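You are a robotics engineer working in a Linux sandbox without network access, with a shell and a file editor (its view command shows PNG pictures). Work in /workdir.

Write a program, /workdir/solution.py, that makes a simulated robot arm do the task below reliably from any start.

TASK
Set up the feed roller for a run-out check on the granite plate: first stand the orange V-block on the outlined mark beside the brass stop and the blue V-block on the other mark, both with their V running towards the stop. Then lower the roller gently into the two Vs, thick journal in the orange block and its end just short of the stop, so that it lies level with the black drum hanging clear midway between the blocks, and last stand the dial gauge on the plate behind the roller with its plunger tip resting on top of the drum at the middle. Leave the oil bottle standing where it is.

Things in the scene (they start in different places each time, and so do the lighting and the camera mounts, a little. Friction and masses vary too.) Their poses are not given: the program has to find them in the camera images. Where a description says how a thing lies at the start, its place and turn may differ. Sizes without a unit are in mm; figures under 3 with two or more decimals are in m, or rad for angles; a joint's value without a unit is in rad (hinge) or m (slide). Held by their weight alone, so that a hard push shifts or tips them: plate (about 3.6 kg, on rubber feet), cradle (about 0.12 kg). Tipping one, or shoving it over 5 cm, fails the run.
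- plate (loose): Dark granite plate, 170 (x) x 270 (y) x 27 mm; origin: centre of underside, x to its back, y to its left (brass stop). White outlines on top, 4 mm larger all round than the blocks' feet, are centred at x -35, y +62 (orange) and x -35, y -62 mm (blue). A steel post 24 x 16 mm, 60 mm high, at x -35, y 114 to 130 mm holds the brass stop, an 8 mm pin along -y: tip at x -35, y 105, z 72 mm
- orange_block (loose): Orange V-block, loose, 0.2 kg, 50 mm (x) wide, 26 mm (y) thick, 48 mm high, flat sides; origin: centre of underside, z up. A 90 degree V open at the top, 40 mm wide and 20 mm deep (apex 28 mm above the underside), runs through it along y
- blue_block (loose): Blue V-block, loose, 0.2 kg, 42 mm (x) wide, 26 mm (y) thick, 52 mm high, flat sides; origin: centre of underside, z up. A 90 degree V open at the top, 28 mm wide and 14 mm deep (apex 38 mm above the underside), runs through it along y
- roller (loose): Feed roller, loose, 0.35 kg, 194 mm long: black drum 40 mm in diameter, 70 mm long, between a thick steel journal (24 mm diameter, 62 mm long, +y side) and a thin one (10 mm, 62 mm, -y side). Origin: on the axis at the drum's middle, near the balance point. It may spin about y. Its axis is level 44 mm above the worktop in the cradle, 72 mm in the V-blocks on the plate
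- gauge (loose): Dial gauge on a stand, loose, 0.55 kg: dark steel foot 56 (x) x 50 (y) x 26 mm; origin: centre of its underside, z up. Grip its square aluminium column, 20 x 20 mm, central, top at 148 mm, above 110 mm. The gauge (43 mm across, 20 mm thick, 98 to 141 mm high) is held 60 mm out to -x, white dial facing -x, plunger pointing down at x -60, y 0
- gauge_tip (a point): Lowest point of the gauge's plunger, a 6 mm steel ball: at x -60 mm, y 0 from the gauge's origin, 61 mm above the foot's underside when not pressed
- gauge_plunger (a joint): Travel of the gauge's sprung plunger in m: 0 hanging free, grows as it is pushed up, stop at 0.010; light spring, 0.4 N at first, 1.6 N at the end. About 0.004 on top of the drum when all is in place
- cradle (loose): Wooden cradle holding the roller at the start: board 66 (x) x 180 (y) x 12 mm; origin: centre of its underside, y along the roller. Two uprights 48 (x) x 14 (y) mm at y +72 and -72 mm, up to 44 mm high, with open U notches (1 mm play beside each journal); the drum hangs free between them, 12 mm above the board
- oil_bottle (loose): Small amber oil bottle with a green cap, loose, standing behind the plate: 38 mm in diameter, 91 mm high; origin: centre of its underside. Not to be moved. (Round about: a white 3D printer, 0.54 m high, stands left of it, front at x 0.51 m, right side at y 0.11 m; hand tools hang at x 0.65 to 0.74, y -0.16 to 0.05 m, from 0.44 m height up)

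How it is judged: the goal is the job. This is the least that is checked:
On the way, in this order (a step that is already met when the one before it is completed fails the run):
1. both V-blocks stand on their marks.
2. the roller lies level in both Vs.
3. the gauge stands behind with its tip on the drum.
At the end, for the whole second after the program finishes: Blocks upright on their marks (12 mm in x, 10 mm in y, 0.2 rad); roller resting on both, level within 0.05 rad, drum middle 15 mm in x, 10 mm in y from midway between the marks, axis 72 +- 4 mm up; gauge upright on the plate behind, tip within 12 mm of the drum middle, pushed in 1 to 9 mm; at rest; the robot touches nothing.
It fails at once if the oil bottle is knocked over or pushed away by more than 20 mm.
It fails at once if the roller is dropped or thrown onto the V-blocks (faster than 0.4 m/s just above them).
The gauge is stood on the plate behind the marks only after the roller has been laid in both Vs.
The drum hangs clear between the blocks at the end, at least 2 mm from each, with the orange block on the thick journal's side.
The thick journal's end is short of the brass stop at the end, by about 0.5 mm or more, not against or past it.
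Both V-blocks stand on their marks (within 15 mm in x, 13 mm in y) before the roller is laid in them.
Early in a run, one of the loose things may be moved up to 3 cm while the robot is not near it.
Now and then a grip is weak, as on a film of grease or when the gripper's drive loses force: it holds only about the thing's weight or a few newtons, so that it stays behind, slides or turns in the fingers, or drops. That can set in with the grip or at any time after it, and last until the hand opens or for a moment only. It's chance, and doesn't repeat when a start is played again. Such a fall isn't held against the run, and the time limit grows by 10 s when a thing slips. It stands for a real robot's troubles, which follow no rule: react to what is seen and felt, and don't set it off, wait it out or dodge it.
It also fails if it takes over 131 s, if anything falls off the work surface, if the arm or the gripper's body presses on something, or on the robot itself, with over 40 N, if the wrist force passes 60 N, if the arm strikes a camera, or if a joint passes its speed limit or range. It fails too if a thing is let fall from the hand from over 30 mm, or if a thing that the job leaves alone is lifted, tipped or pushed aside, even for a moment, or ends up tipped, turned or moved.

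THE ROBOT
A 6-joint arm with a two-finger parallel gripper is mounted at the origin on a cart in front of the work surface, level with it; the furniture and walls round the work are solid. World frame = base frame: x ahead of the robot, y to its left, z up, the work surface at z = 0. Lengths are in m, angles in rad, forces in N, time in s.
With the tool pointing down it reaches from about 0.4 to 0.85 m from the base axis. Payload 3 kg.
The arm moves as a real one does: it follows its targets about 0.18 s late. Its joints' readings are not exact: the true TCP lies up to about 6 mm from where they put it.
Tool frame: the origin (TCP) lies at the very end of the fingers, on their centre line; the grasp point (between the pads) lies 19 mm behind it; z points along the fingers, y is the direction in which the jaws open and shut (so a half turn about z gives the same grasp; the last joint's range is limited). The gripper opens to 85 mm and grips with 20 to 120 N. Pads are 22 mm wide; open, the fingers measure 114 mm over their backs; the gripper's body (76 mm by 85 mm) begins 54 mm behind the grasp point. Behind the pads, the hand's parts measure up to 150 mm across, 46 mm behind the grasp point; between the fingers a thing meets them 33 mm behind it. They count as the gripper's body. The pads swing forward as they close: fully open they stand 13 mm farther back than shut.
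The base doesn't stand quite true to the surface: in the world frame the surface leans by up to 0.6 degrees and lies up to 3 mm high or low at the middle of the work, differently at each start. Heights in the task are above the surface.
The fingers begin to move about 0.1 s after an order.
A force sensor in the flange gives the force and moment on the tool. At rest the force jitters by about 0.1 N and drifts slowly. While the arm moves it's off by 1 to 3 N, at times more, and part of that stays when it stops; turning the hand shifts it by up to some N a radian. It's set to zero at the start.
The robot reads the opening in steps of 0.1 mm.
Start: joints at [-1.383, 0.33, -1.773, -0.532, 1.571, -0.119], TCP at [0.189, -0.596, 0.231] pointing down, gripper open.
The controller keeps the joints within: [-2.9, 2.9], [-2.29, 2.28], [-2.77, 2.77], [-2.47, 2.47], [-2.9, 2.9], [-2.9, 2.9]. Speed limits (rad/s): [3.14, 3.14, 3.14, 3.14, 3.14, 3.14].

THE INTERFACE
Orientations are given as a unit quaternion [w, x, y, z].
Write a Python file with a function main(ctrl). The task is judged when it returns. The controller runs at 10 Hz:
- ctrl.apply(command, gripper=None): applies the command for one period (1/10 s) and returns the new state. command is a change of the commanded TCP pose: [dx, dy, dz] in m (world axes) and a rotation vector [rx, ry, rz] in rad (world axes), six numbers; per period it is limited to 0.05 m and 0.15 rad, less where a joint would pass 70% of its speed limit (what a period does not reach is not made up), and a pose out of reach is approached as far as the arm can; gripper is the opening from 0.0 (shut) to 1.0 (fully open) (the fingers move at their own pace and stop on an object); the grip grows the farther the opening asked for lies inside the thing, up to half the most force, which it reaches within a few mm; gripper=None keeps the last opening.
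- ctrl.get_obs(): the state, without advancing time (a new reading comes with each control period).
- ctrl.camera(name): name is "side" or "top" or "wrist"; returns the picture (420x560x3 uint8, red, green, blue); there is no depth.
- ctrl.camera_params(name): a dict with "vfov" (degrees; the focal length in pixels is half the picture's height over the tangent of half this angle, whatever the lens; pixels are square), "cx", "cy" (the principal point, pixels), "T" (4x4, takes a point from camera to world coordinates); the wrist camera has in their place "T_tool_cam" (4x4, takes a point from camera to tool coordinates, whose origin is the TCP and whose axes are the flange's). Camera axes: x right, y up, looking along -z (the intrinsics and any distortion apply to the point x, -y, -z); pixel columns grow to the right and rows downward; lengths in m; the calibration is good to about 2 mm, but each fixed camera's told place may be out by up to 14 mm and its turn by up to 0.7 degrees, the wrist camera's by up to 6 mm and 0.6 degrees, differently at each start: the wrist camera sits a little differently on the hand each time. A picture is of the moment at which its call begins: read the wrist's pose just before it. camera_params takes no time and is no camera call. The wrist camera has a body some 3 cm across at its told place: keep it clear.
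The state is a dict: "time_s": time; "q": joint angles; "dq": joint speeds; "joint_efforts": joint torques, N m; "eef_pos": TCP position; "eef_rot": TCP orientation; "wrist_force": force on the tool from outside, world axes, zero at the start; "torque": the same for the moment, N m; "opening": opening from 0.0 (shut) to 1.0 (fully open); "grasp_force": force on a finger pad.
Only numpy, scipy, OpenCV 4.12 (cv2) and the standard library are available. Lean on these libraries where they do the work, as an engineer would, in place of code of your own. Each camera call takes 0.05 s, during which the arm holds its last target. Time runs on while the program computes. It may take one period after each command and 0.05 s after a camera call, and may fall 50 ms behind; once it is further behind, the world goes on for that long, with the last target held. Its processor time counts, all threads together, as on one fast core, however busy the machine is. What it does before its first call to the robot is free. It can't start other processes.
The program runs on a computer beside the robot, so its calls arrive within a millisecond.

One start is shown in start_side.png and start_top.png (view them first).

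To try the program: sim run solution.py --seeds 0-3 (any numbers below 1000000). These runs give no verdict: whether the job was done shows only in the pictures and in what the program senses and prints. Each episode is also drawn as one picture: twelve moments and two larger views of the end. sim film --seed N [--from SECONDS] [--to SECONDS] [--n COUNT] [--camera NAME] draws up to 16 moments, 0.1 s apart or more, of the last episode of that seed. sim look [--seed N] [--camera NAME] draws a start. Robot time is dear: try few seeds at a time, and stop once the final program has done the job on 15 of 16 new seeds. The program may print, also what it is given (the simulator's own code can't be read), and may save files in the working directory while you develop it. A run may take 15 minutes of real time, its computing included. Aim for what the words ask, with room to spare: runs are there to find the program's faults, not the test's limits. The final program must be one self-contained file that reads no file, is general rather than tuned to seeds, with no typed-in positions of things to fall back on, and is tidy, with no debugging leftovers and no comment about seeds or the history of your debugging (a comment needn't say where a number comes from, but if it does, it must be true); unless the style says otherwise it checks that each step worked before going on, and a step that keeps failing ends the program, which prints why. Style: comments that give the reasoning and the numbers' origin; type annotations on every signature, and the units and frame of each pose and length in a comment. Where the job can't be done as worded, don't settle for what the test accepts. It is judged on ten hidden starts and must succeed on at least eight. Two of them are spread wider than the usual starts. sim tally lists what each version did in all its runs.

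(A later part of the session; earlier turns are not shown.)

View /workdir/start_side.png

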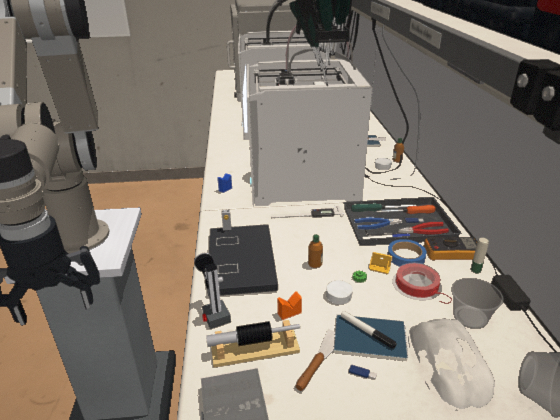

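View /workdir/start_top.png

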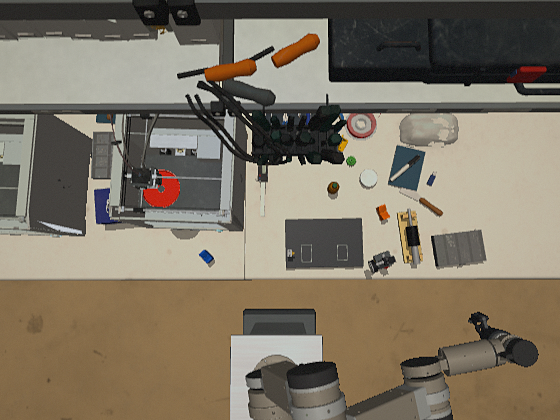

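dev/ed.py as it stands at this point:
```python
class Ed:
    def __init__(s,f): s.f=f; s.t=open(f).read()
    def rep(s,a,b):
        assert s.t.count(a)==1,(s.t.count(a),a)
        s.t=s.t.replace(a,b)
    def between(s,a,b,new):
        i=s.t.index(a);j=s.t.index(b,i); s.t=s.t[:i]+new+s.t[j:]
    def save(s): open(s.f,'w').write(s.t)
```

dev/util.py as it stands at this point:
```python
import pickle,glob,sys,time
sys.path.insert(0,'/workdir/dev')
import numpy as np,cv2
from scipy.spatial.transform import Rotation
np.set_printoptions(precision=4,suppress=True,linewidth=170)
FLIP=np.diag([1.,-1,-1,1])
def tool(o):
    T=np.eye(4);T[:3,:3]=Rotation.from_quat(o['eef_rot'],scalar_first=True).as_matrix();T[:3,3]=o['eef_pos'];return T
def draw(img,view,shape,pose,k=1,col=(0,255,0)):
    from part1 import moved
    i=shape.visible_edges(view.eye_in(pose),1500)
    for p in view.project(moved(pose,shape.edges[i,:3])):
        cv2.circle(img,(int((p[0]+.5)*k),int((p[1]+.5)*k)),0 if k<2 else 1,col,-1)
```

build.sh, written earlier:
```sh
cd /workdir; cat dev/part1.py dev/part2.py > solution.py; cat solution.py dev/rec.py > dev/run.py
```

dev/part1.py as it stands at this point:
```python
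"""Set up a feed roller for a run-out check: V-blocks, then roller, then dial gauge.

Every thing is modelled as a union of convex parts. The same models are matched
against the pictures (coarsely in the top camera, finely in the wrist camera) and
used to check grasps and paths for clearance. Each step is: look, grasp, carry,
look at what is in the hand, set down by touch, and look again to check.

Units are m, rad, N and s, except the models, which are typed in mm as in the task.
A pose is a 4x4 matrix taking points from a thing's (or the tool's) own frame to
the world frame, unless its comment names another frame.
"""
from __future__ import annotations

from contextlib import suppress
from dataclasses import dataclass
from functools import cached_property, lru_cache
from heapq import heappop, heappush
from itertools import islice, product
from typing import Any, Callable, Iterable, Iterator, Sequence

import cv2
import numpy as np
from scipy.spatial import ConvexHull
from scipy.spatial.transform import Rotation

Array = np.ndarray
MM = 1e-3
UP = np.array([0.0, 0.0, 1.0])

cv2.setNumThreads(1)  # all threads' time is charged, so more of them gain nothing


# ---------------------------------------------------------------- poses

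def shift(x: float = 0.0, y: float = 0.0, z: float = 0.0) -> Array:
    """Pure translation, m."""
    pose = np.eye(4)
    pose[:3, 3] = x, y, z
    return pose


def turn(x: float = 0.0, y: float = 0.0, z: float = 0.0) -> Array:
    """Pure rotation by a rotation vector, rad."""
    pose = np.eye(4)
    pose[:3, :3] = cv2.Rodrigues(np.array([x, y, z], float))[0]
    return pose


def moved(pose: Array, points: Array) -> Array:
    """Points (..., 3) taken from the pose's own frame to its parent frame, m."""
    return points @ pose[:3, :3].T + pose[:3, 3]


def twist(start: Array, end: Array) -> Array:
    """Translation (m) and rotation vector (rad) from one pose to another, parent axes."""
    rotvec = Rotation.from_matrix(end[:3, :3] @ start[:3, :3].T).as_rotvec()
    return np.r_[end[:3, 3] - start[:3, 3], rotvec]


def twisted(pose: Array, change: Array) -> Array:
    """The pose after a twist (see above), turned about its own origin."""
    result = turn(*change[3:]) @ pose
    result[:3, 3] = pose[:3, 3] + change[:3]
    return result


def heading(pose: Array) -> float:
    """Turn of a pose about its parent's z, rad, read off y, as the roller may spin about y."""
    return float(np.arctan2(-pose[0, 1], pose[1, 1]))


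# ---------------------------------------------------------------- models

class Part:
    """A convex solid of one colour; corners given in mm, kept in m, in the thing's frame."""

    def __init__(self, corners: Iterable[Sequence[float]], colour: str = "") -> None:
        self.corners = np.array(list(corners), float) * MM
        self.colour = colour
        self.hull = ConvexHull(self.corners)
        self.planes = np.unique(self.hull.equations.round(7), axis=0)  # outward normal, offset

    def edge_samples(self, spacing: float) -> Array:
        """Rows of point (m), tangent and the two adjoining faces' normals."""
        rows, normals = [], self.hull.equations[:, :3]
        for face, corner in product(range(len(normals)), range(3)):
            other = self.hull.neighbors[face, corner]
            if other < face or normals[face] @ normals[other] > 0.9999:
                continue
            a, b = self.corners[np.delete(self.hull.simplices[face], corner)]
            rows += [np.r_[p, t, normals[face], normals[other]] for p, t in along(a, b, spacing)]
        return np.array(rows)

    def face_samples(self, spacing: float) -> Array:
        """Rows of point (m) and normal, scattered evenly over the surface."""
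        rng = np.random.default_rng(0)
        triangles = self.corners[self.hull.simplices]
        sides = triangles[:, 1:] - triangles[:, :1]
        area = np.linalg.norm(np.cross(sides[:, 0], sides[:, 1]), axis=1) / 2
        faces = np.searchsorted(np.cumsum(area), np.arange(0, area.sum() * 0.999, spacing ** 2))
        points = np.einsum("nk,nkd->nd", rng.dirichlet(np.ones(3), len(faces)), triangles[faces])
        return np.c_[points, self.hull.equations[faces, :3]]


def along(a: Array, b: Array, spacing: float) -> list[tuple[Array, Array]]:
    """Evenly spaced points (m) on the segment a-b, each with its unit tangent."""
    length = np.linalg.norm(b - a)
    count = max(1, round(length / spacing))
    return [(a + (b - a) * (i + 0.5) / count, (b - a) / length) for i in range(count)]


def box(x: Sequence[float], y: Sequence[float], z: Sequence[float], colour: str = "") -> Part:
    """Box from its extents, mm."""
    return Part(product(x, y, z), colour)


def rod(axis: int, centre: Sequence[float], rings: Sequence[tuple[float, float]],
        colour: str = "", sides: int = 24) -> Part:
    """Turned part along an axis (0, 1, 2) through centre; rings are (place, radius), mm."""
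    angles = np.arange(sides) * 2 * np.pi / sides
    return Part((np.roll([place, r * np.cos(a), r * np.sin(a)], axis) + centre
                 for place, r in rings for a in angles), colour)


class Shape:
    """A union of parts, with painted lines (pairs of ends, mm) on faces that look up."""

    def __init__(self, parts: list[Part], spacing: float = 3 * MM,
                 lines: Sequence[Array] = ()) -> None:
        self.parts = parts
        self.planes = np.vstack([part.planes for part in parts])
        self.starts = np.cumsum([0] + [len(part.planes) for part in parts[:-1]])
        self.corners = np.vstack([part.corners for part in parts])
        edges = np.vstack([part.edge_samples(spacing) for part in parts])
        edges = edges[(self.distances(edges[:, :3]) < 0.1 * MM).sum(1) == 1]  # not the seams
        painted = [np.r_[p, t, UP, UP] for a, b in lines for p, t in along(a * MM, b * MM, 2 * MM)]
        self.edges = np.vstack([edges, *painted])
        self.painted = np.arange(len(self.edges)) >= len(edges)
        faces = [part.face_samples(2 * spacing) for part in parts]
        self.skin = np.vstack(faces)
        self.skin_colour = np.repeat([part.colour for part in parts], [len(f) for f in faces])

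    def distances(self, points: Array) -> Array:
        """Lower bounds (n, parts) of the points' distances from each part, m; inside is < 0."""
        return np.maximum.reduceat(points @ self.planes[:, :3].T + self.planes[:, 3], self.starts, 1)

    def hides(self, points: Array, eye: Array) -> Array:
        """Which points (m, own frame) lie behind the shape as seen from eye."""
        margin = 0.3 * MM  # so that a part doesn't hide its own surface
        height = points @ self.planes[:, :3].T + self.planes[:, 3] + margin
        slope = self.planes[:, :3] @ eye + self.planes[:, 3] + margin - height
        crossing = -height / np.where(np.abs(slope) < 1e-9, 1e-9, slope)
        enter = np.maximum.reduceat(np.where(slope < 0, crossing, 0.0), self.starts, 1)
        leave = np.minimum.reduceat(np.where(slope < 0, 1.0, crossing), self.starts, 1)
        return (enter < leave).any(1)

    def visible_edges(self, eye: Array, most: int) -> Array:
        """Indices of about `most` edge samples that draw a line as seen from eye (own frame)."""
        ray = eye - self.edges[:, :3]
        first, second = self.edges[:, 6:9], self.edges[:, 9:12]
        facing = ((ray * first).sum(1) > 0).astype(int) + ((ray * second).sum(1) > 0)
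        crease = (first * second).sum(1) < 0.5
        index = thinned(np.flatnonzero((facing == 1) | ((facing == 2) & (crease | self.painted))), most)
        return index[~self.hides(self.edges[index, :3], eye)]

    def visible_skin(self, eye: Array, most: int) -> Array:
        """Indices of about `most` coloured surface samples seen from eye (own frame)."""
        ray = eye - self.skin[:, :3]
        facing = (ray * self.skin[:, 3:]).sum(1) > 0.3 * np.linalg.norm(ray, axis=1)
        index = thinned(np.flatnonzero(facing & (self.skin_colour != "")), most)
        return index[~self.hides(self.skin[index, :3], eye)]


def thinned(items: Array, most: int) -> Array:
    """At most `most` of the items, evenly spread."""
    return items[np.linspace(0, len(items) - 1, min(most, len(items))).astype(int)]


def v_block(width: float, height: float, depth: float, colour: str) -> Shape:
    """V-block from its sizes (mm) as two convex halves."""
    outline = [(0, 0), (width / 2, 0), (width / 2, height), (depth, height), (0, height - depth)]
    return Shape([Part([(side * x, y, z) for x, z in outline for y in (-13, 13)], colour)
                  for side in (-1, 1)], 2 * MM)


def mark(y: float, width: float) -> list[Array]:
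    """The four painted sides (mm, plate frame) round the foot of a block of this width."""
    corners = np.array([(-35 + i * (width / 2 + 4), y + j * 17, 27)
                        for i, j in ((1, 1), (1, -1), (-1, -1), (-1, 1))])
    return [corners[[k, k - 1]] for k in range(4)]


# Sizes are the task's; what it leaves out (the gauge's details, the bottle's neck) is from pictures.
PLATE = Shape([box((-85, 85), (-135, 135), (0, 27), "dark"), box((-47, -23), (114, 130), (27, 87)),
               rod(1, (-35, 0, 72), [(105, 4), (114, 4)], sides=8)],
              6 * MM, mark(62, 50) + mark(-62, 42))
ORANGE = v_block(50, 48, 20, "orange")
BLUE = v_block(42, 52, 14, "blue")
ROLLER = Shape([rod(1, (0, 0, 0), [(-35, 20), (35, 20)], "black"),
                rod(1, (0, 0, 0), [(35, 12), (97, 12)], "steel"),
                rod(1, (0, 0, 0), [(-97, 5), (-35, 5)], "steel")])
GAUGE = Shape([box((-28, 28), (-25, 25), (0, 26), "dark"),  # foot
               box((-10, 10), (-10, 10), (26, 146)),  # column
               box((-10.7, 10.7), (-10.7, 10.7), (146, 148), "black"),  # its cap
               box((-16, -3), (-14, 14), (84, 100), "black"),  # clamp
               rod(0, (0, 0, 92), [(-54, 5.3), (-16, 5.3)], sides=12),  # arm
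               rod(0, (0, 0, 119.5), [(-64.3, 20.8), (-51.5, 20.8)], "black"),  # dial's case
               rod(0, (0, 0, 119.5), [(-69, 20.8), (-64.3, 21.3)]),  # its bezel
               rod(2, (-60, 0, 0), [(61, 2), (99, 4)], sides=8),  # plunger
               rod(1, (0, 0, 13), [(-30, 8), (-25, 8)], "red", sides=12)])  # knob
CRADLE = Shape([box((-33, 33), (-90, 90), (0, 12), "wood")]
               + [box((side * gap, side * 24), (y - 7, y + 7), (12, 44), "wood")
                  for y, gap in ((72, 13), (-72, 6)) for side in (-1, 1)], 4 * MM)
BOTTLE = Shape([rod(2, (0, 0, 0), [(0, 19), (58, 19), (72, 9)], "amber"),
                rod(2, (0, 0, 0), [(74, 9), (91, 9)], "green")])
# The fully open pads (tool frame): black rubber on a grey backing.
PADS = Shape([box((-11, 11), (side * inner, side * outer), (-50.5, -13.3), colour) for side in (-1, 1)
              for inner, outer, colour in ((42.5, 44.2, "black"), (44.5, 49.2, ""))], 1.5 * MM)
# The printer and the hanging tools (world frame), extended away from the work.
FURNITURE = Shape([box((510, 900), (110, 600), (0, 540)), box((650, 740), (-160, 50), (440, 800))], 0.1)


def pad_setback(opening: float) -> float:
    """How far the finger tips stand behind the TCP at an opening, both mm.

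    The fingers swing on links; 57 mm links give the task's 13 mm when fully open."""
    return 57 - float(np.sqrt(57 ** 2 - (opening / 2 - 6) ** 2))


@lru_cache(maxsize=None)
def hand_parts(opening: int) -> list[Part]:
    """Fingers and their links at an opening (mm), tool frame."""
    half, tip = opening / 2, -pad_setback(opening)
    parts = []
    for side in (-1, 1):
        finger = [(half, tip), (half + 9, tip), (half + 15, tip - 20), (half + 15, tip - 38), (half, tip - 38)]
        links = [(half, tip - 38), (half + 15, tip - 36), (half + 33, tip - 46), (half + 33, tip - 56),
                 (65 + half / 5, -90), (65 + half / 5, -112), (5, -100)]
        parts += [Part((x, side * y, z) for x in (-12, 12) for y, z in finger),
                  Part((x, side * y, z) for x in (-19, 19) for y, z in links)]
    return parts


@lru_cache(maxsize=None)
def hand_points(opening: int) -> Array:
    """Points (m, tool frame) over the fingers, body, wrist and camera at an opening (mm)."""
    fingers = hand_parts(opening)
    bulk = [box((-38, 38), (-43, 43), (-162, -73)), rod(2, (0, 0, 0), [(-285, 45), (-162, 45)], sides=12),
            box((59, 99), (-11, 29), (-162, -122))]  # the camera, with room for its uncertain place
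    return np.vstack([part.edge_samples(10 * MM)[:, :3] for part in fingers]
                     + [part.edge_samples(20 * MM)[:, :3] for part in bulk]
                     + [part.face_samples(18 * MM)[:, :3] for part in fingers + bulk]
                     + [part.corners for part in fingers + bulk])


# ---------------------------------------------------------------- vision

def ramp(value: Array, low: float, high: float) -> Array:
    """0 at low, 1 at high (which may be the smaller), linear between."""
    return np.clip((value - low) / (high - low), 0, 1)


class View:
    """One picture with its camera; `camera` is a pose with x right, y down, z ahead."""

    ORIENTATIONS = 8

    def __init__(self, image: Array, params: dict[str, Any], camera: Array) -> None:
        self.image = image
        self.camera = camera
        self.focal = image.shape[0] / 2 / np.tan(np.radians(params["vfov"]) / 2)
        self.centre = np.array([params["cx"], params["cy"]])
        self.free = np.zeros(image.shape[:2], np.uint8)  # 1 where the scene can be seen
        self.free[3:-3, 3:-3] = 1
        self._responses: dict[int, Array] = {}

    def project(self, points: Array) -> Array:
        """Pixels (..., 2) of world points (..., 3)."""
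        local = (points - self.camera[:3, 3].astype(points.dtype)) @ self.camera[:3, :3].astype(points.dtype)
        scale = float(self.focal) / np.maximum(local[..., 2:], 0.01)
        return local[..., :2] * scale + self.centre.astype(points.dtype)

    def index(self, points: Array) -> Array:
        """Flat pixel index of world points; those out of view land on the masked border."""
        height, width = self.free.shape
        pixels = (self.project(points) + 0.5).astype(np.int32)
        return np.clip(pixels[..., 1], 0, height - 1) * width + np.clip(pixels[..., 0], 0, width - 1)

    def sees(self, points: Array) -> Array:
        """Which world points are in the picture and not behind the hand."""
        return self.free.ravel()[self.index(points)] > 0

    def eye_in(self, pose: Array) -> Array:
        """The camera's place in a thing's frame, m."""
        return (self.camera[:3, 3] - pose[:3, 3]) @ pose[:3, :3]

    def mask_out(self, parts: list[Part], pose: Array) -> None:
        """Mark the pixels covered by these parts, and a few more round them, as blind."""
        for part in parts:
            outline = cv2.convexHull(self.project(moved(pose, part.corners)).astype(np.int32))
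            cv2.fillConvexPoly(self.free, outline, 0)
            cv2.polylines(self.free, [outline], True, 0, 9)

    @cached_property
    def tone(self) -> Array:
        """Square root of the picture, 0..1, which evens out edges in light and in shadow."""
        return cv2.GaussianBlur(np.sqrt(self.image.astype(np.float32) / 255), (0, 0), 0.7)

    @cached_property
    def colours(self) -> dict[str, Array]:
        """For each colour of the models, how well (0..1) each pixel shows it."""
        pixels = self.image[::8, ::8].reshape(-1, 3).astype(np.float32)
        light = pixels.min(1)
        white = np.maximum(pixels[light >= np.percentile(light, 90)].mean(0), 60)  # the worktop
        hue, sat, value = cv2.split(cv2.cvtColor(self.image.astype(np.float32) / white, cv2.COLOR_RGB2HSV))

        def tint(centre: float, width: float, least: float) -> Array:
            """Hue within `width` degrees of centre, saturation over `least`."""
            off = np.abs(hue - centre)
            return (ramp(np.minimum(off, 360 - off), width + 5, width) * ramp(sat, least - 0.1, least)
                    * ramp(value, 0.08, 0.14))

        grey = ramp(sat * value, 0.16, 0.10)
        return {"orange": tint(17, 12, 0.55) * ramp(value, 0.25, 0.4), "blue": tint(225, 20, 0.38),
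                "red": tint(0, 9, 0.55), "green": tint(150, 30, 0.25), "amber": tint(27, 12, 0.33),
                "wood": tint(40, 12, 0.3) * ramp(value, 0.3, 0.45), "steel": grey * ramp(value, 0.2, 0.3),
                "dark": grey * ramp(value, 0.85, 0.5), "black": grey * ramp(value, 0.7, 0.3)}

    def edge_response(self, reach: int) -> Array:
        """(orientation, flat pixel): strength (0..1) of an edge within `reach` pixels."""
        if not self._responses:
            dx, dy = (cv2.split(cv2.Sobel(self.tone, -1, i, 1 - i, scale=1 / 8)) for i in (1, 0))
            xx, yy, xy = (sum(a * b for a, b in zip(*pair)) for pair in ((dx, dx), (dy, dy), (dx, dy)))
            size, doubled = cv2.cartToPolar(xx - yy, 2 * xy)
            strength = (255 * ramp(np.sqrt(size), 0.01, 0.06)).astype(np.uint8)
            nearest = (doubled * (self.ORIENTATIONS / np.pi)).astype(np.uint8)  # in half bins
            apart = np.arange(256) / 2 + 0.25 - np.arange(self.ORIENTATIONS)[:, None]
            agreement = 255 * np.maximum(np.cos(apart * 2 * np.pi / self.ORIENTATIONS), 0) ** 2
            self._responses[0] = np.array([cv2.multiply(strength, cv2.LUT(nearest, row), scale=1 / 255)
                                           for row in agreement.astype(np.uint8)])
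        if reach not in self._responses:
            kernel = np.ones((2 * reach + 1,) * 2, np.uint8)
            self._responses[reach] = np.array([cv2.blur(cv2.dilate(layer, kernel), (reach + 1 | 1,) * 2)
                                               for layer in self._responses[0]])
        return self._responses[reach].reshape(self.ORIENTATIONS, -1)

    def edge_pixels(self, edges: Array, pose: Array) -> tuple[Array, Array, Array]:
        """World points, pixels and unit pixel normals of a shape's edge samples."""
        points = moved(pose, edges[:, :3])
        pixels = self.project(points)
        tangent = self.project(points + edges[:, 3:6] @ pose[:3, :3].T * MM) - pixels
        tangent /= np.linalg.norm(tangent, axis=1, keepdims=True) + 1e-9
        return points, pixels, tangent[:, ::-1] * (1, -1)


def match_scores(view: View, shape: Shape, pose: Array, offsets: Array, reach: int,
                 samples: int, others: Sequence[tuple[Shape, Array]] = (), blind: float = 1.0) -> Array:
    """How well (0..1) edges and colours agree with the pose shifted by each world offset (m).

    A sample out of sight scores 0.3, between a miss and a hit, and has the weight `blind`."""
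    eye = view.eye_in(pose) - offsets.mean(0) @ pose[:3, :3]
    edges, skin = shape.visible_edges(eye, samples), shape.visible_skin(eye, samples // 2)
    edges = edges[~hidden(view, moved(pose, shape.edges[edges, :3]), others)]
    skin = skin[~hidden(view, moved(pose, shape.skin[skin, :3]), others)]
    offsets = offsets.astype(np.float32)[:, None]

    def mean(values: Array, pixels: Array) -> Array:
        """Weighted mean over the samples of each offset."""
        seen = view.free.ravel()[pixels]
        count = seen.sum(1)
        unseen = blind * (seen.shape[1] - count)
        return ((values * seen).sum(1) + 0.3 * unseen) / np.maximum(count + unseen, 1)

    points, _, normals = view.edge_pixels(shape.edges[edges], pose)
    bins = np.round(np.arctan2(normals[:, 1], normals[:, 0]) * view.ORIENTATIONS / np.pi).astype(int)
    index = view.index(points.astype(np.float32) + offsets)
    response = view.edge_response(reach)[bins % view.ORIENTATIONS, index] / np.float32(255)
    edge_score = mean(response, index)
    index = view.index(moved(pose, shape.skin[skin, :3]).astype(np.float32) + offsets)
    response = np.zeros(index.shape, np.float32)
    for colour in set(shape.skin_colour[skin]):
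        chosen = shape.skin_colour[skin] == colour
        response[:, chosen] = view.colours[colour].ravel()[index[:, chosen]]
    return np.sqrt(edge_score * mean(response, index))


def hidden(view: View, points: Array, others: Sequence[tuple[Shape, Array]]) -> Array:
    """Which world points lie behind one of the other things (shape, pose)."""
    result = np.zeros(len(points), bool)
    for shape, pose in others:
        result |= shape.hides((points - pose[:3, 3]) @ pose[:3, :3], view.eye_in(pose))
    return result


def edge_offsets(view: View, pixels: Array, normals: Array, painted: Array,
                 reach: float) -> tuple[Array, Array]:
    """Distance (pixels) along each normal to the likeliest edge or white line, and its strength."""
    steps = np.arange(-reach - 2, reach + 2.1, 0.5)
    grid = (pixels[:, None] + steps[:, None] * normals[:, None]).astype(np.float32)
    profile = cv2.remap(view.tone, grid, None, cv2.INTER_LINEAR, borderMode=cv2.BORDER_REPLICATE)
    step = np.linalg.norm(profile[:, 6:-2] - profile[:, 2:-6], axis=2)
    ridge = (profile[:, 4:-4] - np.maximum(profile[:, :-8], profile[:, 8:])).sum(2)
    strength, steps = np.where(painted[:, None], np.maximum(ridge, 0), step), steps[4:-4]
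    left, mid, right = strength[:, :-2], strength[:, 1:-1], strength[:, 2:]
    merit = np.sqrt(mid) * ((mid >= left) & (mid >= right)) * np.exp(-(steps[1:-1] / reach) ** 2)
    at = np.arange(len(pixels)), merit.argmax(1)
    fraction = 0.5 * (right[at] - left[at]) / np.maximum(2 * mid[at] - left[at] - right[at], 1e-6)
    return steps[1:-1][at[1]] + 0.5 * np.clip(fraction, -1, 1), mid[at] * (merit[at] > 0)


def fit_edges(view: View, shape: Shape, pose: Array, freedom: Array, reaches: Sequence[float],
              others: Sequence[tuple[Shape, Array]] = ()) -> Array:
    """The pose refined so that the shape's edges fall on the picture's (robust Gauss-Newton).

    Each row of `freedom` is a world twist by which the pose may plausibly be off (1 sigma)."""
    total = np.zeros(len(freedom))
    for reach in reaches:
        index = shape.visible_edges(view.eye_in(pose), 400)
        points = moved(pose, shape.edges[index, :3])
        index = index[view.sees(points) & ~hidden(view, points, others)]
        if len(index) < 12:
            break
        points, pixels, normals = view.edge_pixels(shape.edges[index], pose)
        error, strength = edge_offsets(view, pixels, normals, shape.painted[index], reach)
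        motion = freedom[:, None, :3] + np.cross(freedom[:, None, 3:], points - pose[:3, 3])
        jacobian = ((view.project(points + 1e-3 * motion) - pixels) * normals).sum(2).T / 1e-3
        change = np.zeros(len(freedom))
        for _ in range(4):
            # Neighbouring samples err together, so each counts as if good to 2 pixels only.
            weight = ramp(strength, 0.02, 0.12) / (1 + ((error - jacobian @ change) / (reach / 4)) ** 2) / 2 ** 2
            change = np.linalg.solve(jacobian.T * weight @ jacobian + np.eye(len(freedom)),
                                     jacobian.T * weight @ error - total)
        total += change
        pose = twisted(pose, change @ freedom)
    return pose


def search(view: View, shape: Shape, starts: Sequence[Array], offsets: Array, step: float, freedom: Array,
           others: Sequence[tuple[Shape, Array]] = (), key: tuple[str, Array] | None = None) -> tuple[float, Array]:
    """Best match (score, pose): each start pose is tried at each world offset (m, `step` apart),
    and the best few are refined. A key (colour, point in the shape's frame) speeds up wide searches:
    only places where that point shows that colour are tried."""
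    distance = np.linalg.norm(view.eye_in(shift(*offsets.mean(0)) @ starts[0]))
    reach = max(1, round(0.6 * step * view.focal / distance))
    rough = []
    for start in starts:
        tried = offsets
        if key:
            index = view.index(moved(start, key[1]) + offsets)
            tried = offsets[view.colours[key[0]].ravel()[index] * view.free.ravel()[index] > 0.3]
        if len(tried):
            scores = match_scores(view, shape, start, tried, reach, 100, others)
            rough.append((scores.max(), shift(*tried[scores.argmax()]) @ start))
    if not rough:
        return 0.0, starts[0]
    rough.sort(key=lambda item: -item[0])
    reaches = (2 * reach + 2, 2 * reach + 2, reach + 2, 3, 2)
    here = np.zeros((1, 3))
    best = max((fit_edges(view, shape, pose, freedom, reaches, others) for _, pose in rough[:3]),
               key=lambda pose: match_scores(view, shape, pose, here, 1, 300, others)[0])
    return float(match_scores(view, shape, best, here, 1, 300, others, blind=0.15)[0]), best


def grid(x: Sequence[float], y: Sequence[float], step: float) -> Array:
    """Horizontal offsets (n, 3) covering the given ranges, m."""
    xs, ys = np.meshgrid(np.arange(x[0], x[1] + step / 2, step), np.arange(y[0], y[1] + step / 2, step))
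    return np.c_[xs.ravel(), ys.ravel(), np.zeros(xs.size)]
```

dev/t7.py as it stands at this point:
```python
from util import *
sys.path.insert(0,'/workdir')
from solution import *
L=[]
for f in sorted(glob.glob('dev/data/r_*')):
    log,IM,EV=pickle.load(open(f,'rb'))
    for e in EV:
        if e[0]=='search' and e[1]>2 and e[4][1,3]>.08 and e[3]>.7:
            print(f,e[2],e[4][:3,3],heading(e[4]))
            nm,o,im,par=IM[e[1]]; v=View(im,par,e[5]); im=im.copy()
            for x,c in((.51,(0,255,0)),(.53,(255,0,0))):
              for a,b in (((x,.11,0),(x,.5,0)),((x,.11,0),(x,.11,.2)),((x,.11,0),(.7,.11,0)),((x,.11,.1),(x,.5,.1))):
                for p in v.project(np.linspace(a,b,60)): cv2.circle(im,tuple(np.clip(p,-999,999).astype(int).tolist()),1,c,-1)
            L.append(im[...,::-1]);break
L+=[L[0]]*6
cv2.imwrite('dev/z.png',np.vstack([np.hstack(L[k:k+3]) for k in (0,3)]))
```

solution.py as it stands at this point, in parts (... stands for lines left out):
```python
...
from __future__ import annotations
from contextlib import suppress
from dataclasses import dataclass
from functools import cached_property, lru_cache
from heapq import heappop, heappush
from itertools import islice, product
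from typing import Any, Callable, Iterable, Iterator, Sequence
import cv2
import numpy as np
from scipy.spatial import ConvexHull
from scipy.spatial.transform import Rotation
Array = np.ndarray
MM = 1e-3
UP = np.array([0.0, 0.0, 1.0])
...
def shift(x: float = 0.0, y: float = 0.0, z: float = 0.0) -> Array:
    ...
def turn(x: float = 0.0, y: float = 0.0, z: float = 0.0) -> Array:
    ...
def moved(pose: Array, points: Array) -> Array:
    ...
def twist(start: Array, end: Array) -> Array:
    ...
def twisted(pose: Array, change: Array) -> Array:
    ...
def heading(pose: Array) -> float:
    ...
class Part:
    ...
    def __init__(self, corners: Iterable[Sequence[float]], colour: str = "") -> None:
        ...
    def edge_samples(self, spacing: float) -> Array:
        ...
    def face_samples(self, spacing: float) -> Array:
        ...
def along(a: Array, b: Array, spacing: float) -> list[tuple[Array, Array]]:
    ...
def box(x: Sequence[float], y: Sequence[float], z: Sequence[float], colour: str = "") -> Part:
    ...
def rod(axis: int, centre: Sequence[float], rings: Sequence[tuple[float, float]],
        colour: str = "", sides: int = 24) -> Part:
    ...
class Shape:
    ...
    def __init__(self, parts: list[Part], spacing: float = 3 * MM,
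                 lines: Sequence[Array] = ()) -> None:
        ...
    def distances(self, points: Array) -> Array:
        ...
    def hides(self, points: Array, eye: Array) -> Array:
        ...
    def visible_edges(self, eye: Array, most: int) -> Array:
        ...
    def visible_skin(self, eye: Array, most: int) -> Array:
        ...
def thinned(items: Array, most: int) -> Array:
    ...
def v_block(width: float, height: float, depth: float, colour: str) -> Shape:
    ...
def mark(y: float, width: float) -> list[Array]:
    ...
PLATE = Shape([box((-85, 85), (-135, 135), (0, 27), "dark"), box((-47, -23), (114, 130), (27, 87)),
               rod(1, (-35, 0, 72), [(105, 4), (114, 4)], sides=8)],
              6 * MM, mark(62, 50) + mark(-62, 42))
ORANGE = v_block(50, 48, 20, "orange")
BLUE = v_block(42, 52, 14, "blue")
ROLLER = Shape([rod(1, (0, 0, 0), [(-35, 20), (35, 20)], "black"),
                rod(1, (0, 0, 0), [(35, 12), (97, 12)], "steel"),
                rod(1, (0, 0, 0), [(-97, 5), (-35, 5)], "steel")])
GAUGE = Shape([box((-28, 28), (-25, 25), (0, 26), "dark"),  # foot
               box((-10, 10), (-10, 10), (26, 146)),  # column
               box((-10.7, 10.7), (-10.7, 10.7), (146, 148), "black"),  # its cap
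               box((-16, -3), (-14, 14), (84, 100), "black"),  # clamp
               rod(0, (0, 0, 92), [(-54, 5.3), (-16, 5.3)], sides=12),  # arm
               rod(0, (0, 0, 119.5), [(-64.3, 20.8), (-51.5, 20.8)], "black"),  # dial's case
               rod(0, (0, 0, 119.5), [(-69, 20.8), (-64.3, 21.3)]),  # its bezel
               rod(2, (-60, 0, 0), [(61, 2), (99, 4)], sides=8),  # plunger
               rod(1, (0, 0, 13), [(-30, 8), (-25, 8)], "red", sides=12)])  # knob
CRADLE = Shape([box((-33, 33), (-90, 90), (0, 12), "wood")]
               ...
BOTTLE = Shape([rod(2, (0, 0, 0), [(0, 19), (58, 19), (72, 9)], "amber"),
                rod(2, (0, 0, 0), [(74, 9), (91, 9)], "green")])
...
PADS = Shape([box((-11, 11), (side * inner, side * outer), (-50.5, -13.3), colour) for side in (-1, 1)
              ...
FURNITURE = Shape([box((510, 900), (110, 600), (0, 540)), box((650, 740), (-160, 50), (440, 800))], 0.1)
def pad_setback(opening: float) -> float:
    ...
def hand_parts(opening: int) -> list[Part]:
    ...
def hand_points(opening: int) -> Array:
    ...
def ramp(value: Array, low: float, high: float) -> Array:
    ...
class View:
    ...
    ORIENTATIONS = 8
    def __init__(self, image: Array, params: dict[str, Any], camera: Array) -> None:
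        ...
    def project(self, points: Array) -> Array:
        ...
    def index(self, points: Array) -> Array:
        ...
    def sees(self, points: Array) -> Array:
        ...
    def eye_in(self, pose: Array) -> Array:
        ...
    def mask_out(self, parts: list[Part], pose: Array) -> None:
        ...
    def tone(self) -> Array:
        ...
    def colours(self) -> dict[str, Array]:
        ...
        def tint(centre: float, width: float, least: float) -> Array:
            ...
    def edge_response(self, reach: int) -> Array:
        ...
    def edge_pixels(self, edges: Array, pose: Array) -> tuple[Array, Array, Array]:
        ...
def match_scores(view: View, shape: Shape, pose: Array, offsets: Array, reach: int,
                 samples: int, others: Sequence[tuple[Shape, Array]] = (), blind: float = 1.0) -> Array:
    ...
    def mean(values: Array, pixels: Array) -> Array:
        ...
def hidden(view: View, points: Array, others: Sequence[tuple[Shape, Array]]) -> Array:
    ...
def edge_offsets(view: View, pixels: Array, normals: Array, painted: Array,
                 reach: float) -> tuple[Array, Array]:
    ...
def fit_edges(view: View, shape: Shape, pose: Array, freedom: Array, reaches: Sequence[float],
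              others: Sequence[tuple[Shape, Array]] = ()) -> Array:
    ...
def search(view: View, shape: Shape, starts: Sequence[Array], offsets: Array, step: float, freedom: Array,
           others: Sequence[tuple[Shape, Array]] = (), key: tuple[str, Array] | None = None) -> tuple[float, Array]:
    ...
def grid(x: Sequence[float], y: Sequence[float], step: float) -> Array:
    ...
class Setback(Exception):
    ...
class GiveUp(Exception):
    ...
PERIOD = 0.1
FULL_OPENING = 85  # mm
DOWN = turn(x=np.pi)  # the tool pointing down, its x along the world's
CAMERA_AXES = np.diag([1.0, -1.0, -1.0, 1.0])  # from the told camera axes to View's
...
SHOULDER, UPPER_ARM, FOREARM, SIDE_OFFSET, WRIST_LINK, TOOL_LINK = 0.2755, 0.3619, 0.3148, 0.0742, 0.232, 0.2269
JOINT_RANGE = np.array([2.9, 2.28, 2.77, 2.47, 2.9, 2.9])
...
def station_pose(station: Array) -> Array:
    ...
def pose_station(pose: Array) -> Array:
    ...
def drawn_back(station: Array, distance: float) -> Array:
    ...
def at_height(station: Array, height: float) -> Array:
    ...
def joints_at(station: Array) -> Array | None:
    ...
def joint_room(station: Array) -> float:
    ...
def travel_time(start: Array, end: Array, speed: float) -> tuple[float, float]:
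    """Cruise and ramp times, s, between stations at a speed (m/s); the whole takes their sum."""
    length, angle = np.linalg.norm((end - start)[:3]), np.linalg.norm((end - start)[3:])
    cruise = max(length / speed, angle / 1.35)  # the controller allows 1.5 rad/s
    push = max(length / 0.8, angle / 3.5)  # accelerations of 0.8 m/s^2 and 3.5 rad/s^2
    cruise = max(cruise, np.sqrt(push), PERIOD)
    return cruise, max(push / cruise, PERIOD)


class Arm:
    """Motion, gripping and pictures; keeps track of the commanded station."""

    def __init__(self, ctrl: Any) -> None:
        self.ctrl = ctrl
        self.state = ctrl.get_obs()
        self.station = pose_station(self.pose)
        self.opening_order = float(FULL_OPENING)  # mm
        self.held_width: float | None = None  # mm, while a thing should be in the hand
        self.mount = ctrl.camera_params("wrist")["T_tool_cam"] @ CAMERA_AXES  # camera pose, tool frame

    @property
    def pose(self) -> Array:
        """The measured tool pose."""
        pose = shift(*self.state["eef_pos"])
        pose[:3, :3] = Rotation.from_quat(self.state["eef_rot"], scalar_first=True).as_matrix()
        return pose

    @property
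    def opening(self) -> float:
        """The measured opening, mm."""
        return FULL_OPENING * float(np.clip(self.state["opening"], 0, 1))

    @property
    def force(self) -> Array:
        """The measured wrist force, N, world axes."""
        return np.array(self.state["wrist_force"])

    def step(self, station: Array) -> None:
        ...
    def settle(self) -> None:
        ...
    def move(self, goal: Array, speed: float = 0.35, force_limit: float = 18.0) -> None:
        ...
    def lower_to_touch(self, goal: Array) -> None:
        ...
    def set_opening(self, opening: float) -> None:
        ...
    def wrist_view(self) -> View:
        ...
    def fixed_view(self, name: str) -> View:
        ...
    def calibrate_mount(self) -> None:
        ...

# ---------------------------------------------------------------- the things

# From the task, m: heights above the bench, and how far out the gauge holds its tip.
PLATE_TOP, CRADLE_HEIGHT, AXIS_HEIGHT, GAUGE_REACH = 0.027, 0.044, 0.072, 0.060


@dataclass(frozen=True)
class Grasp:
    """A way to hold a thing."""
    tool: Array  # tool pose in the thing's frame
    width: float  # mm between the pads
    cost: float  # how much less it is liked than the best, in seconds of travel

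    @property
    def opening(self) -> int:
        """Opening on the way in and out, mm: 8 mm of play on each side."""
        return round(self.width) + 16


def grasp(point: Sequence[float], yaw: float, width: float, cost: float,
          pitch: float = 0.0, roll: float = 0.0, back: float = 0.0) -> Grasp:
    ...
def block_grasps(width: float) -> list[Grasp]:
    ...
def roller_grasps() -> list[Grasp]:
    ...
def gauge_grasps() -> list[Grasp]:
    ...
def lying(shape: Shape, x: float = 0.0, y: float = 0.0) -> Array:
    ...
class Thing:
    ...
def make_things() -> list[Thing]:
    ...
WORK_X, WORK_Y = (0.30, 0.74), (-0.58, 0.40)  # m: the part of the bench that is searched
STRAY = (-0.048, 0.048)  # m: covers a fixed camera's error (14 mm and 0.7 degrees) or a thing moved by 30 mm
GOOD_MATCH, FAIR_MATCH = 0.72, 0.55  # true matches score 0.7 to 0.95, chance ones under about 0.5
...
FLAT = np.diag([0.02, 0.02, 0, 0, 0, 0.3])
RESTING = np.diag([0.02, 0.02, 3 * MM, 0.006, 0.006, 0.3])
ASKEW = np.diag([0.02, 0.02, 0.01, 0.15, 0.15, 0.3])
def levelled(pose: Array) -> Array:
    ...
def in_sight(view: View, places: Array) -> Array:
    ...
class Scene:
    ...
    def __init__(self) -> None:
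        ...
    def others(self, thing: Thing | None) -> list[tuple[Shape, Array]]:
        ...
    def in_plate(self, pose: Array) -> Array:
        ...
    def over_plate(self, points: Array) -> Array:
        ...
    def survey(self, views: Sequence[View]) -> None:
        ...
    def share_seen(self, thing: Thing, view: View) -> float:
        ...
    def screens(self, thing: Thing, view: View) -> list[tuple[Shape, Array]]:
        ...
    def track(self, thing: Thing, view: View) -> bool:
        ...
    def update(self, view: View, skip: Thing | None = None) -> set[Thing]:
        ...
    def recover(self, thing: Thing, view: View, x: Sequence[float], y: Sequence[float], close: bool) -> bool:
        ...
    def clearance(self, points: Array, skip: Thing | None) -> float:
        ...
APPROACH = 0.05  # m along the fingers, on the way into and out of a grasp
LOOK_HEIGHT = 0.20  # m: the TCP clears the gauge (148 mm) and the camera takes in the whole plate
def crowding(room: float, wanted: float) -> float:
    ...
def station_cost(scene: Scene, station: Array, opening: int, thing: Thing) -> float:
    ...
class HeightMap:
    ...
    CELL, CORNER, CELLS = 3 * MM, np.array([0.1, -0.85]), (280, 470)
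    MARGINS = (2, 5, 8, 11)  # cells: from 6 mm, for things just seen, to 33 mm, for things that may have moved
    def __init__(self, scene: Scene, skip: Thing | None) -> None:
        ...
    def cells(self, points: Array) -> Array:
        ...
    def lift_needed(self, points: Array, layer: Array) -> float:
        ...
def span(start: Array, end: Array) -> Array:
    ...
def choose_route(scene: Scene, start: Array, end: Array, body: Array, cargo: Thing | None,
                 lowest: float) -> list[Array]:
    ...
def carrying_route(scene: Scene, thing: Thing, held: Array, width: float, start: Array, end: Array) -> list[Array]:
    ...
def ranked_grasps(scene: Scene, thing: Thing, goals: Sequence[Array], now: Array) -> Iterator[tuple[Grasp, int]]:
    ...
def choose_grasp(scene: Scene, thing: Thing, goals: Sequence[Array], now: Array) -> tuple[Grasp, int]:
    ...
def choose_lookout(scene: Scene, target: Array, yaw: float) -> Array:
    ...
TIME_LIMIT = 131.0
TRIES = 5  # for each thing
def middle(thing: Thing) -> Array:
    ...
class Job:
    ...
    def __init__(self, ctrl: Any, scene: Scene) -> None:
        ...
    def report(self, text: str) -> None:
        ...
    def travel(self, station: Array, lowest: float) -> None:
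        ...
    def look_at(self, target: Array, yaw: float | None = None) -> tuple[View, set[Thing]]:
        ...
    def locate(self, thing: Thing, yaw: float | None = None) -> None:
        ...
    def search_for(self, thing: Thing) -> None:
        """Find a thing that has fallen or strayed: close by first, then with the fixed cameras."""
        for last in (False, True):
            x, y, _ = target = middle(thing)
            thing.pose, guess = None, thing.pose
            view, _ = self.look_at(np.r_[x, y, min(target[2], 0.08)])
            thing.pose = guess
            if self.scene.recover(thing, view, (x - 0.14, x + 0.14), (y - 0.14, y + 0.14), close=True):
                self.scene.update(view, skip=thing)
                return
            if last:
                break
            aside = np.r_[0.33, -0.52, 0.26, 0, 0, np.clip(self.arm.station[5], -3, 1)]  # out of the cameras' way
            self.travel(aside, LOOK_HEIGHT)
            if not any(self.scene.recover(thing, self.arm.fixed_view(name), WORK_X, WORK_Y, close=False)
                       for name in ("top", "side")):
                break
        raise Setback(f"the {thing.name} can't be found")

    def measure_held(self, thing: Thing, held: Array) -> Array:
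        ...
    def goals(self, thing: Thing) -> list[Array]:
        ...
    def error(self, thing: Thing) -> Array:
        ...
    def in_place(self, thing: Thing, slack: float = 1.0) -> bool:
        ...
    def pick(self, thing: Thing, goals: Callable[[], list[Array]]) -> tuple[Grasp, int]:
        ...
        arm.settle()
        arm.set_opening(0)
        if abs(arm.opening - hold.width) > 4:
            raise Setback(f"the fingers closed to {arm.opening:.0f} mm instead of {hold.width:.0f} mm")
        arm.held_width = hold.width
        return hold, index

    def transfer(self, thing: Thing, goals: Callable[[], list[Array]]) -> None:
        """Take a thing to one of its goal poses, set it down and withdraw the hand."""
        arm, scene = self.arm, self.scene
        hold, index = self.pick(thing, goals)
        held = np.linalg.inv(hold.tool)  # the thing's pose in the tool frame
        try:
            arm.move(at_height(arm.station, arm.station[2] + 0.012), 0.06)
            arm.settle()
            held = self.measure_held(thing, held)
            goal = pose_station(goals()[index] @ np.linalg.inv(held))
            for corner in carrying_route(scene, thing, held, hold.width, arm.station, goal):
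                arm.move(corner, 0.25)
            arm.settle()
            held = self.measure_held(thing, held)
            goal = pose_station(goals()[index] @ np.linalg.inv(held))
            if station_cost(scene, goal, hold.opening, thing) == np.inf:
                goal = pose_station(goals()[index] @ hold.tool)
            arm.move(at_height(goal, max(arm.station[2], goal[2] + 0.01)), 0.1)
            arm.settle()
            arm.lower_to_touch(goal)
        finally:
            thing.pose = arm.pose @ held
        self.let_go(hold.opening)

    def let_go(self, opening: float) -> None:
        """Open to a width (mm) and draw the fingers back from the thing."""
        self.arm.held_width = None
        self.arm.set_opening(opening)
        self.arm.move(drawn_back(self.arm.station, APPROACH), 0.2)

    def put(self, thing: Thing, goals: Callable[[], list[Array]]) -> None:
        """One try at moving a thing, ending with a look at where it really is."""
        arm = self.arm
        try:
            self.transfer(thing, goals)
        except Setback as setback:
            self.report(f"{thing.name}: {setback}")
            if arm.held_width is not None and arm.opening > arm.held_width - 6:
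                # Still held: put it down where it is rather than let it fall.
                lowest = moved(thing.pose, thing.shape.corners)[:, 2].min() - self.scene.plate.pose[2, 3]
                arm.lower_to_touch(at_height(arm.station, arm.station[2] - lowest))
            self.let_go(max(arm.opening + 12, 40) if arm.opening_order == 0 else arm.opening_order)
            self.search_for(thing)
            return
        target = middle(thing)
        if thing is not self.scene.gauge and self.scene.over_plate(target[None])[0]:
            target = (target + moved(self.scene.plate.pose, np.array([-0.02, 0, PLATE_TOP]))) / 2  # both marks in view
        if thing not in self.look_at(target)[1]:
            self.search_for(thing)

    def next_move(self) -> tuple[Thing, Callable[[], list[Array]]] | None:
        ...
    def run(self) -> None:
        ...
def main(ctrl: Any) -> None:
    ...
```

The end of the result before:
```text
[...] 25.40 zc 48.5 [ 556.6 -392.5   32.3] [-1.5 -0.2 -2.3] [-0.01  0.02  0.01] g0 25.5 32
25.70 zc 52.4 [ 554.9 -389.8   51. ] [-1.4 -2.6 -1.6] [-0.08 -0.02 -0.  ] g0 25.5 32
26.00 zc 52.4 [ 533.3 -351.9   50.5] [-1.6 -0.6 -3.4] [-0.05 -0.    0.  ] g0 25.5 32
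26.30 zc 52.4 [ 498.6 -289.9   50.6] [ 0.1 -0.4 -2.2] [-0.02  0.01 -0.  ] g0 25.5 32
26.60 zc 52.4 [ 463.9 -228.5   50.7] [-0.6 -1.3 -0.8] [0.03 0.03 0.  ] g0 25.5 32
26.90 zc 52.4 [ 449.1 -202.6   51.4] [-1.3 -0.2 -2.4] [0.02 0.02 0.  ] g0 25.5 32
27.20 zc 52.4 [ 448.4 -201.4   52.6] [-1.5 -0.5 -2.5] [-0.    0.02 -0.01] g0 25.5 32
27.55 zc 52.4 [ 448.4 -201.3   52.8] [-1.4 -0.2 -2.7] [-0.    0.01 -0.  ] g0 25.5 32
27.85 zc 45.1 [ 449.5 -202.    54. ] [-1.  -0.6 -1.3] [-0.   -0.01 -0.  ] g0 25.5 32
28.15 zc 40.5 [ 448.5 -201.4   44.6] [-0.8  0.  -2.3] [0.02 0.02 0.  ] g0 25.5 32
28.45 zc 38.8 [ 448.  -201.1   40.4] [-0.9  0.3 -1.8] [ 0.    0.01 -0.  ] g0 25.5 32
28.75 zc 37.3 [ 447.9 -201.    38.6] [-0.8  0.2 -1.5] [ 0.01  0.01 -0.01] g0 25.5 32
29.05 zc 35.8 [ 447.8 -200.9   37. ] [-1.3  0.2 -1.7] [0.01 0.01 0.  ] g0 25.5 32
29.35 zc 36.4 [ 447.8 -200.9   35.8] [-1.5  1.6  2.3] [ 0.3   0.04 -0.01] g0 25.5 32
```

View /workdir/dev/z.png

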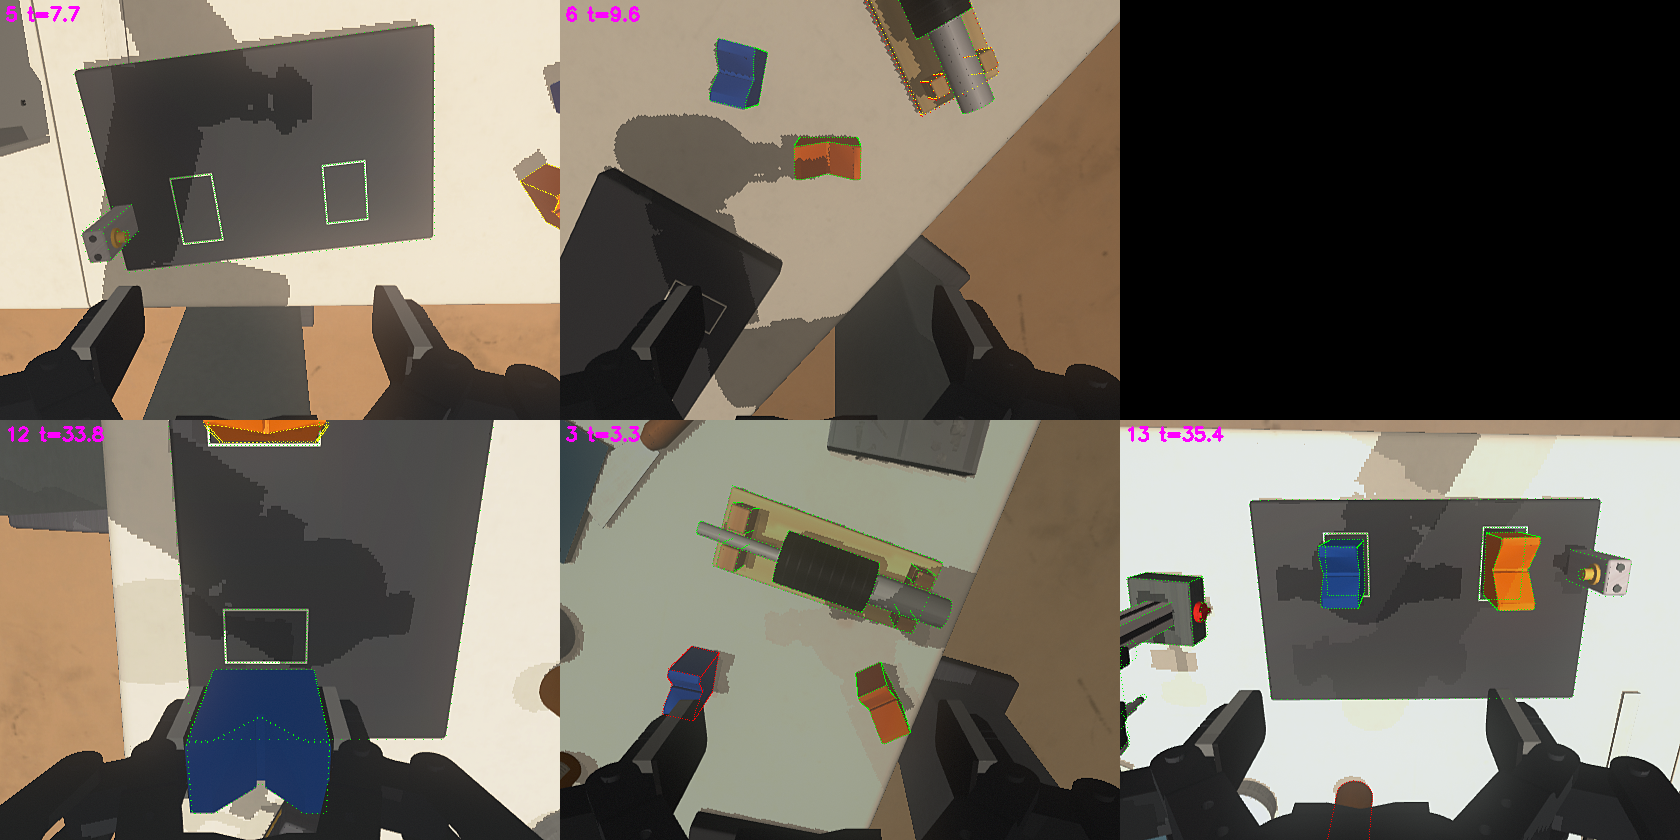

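```bash
cd /workdir; python3 - <<'E'
import sys;sys.path.insert(0,'dev')
from ed import Ed
e=Ed('dev/part1.py')
e.rep('ramp(sat, least - 0.1, least)','ramp(sat, 0.6 * least, least)')
e.rep('tint(225, 20, 0.38)','tint(228, 25, 0.33)')
e.rep('''    """Fingers and their links at an opening (mm), tool frame."""''','''    """Palm, fingers and their links at an opening (mm), tool frame."""''')
e.rep('    parts = []\n','    parts = [box((-17, 17), (-30, 30), (-100, -73))]\n')
e.save()
e=Ed('dev/part2.py')
e.rep('''    @property
    def force(self)''','''    @property
    def grip_is_weak(self) -> bool:
        """Whether the pads press with much less than the 60 N of a sound grip."""
        return self.state["grasp_force"] < 42

    @property
    def force(self)''')
e.between('    def transfer(','    def let_go','''    def lift(self, thing: Thing, held: Array) -> Array:
        """Lift a gripped thing a little to try the grip; returns its pose in the tool frame."""
        arm = self.arm
        arm.move(at_height(arm.station, arm.station[2] + 0.012), 0.06)
        arm.settle()
        seen = self.measure_held(thing, held)
        slip = twist(held, seen)
        if arm.grip_is_weak or np.linalg.norm(slip[:3]) > 6 * MM or np.linalg.norm(slip[3:]) > 0.15:
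            raise Setback("the grip is weak")
        return seen

    def transfer(self, thing: Thing, goals: Callable[[], list[Array]]) -> None:
        """Take a thing to one of its goal poses and set it down."""
        arm, scene = self.arm, self.scene
        hold, index = self.pick(thing, goals)
        source = thing.pose
        held = np.linalg.inv(hold.tool)  # the thing's pose in the tool frame
        try:
            held = self.lift(thing, held)
            goal = pose_station(goals()[index] @ np.linalg.inv(held))
            route = carrying_route(scene, thing, held, hold.width, arm.station, goal)
            arm.move(route[0], 0.25)
            if arm.grip_is_weak:  # beyond this point the goal is the nearest safe place
                raise Setback("the grip is weak")
            for corner in route[1:]:
                arm.move(corner, 0.25)
            arm.settle()
            held = self.measure_held(thing, held)
            goal = pose_station(goals()[index] @ np.linalg.inv(held))
            if station_cost(scene, goal, hold.opening, thing) == np.inf:
                raise Setback("there is no room to set it down")
            arm.move(at_height(goal, max(arm.station[2], goal[2] + 0.01)), 0.1)
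            arm.settle()
            arm.lower_to_touch(goal)
            thing.pose = arm.pose @ held
        except Setback:
            thing.pose = arm.pose @ held
            if arm.opening > hold.width - 6:
                self.put_down(thing, held, source)
            raise

    def put_down(self, thing: Thing, held: Array, source: Array) -> None:
        """Set a held thing down on whatever lies under it; `source` is the pose it was taken from."""
        arm = self.arm
        arm.settle()
        self.measure_held(thing, held)
        points = moved(thing.pose, thing.shape.edges[:, :3])
        if np.linalg.norm(points.mean(0)[:2] - moved(source, thing.shape.edges[:, :3]).mean(0)[:2]) < 0.01:
            gap = points[:, 2].min() - moved(source, thing.shape.corners)[:, 2].min()
        else:
            points = np.vstack([points, moved(arm.pose, hand_points(round(arm.opening)))])
            gap = -HeightMap(self.scene, thing).lift_needed(points[None], np.zeros(1, int))
        arm.lower_to_touch(at_height(arm.station, arm.station[2] - max(gap, 0)))

''')
e.between('    def let_go','        target = middle(thing)\n        if thing is not','''    def let_go(self) -> None:
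        """Open the fingers by 8 mm each, if they are closed, and draw them back."""
        arm = self.arm
        width, arm.held_width = max(arm.opening, arm.held_width or 0), None
        if arm.opening_order == 0:
            arm.set_opening(min(width + 2 * FINGER_PLAY, FULL_OPENING))
        arm.move(drawn_back(arm.station, APPROACH), 0.2)

    def put(self, thing: Thing, goals: Callable[[], list[Array]]) -> None:
        """One try at moving a thing, ending with a look at where it really is."""
        try:
            self.transfer(thing, goals)
        except Setback as setback:
            self.report(f"{thing.name}: {setback}")
            if self.arm.opening_order < FULL_OPENING:
                self.let_go()
            self.search_for(thing)
            return
        self.let_go()
''')
e.rep('''        """Opening on the way in and out, mm: 8 mm of play on each side."""
        return round(self.width) + 16''','''        """Opening on the way in and out, mm."""
        return round(self.width) + 2 * FINGER_PLAY''')
e.rep('Open the fingers by 8 mm each, if','Open the fingers a little, if')
e.rep('''

@dataclass(frozen=True)''','''
FINGER_PLAY = 8  # mm beside each open finger: about three times the error of a measured place


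@dataclass(frozen=True)''')
e.rep('''        for last in (False, True):
            x, y, _ = target''','''        self.arm.move(at_height(self.arm.station, max(self.arm.station[2], LOOK_HEIGHT + 0.02)))
        for last in (False, True):
            x, y, _ = target''')
e.rep('''            view, _ = self.look_at(np.r_[x, y, min(target[2], 0.08)])
            thing.pose = guess
''','''            try:
                view, _ = self.look_at(np.r_[x, y, np.clip(target[2], 0.065, 0.09)])
            finally:
                thing.pose = guess
''')
e.save()
E
sh dev/build.sh
cat > dev/t8.py <<'E'
from util import *
sys.path.insert(0,'/workdir')
import solution as S
from solution import *
res={'a':[], 'b':[]}; sc=[]
for f in sorted(glob.glob('dev/data/r_*')):
    log,IM,EV=pickle.load(open(f,'rb'))
    for name in('ORANGE','BLUE'):
        sh=getattr(S,name); P={'a':[],'b':[]};seen=set()
        for e in EV:
            if e[0]!='search' or e[2]!=name or e[1]<3 or e[1] in seen: continue
            seen.add(e[1]); nm,o,im,par=IM[e[1]]
            pl=[x for x in EV if x[0]=='search' and x[1]==e[1] and x[2]=='PLATE' and x[3]>.8]
            v=View(im,par,e[5]); v.mask_out(hand_parts(round(85*min(1,o['opening']))),tool(o))
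            sc.append((e[3],match_scores(v,sh,e[4],np.zeros((1,3)),1,300,blind=.15)[0]))
            if not pl or o['opening']<.9 or e[3]<.75 or e[4][2,3]<.02: continue
            oth=[(getattr(S,x[2]),x[4]) for x in EV if x[0]=='search' and x[1]==e[1] and x[2] in('ROLLER','GAUGE')]
            for k in 'ab':
                if k=='b': v.tone=np.dstack([v.tone,.5*cv2.GaussianBlur(v.colours[name.lower()],(0,0),.7)])
                p=fit_edges(v,sh,levelled(e[4]),RESTING,(6,6,4,3,2),oth); q=np.linalg.inv(pl[0][4])@p
                P[k].append([q[0,3]*1e3,q[1,3]*1e3,q[2,3]*1e3-27,(heading(q)+1.57)%np.pi-1.57])
        for k in 'ab':
            if len(P[k])>1: a=np.array(P[k]); a[:,:2]-=a[:,:2].mean(0); res[k]+=list(a)
for k in 'ab': a=np.array(res[k]); print(k,a.mean(0),a.std(0),np.abs(a).max(0))
print(np.percentile(sc,[0,5,50],axis=0))
E
OMP_NUM_THREADS=1 python3 dev/t8.py
```

```text
a [-0.      0.      0.2838  0.0058] [0.5918 0.527  1.9921 0.0209] [1.6954 2.246  6.6499 0.0782]
b [-0.      0.      0.1888  0.0064] [0.516  0.5013 1.8426 0.017 ] [1.6431 2.5525 4.7713 0.0817]
[[0.3789 0.3789]
 [0.7567 0.5336]
 [0.8879 0.8125]]
```

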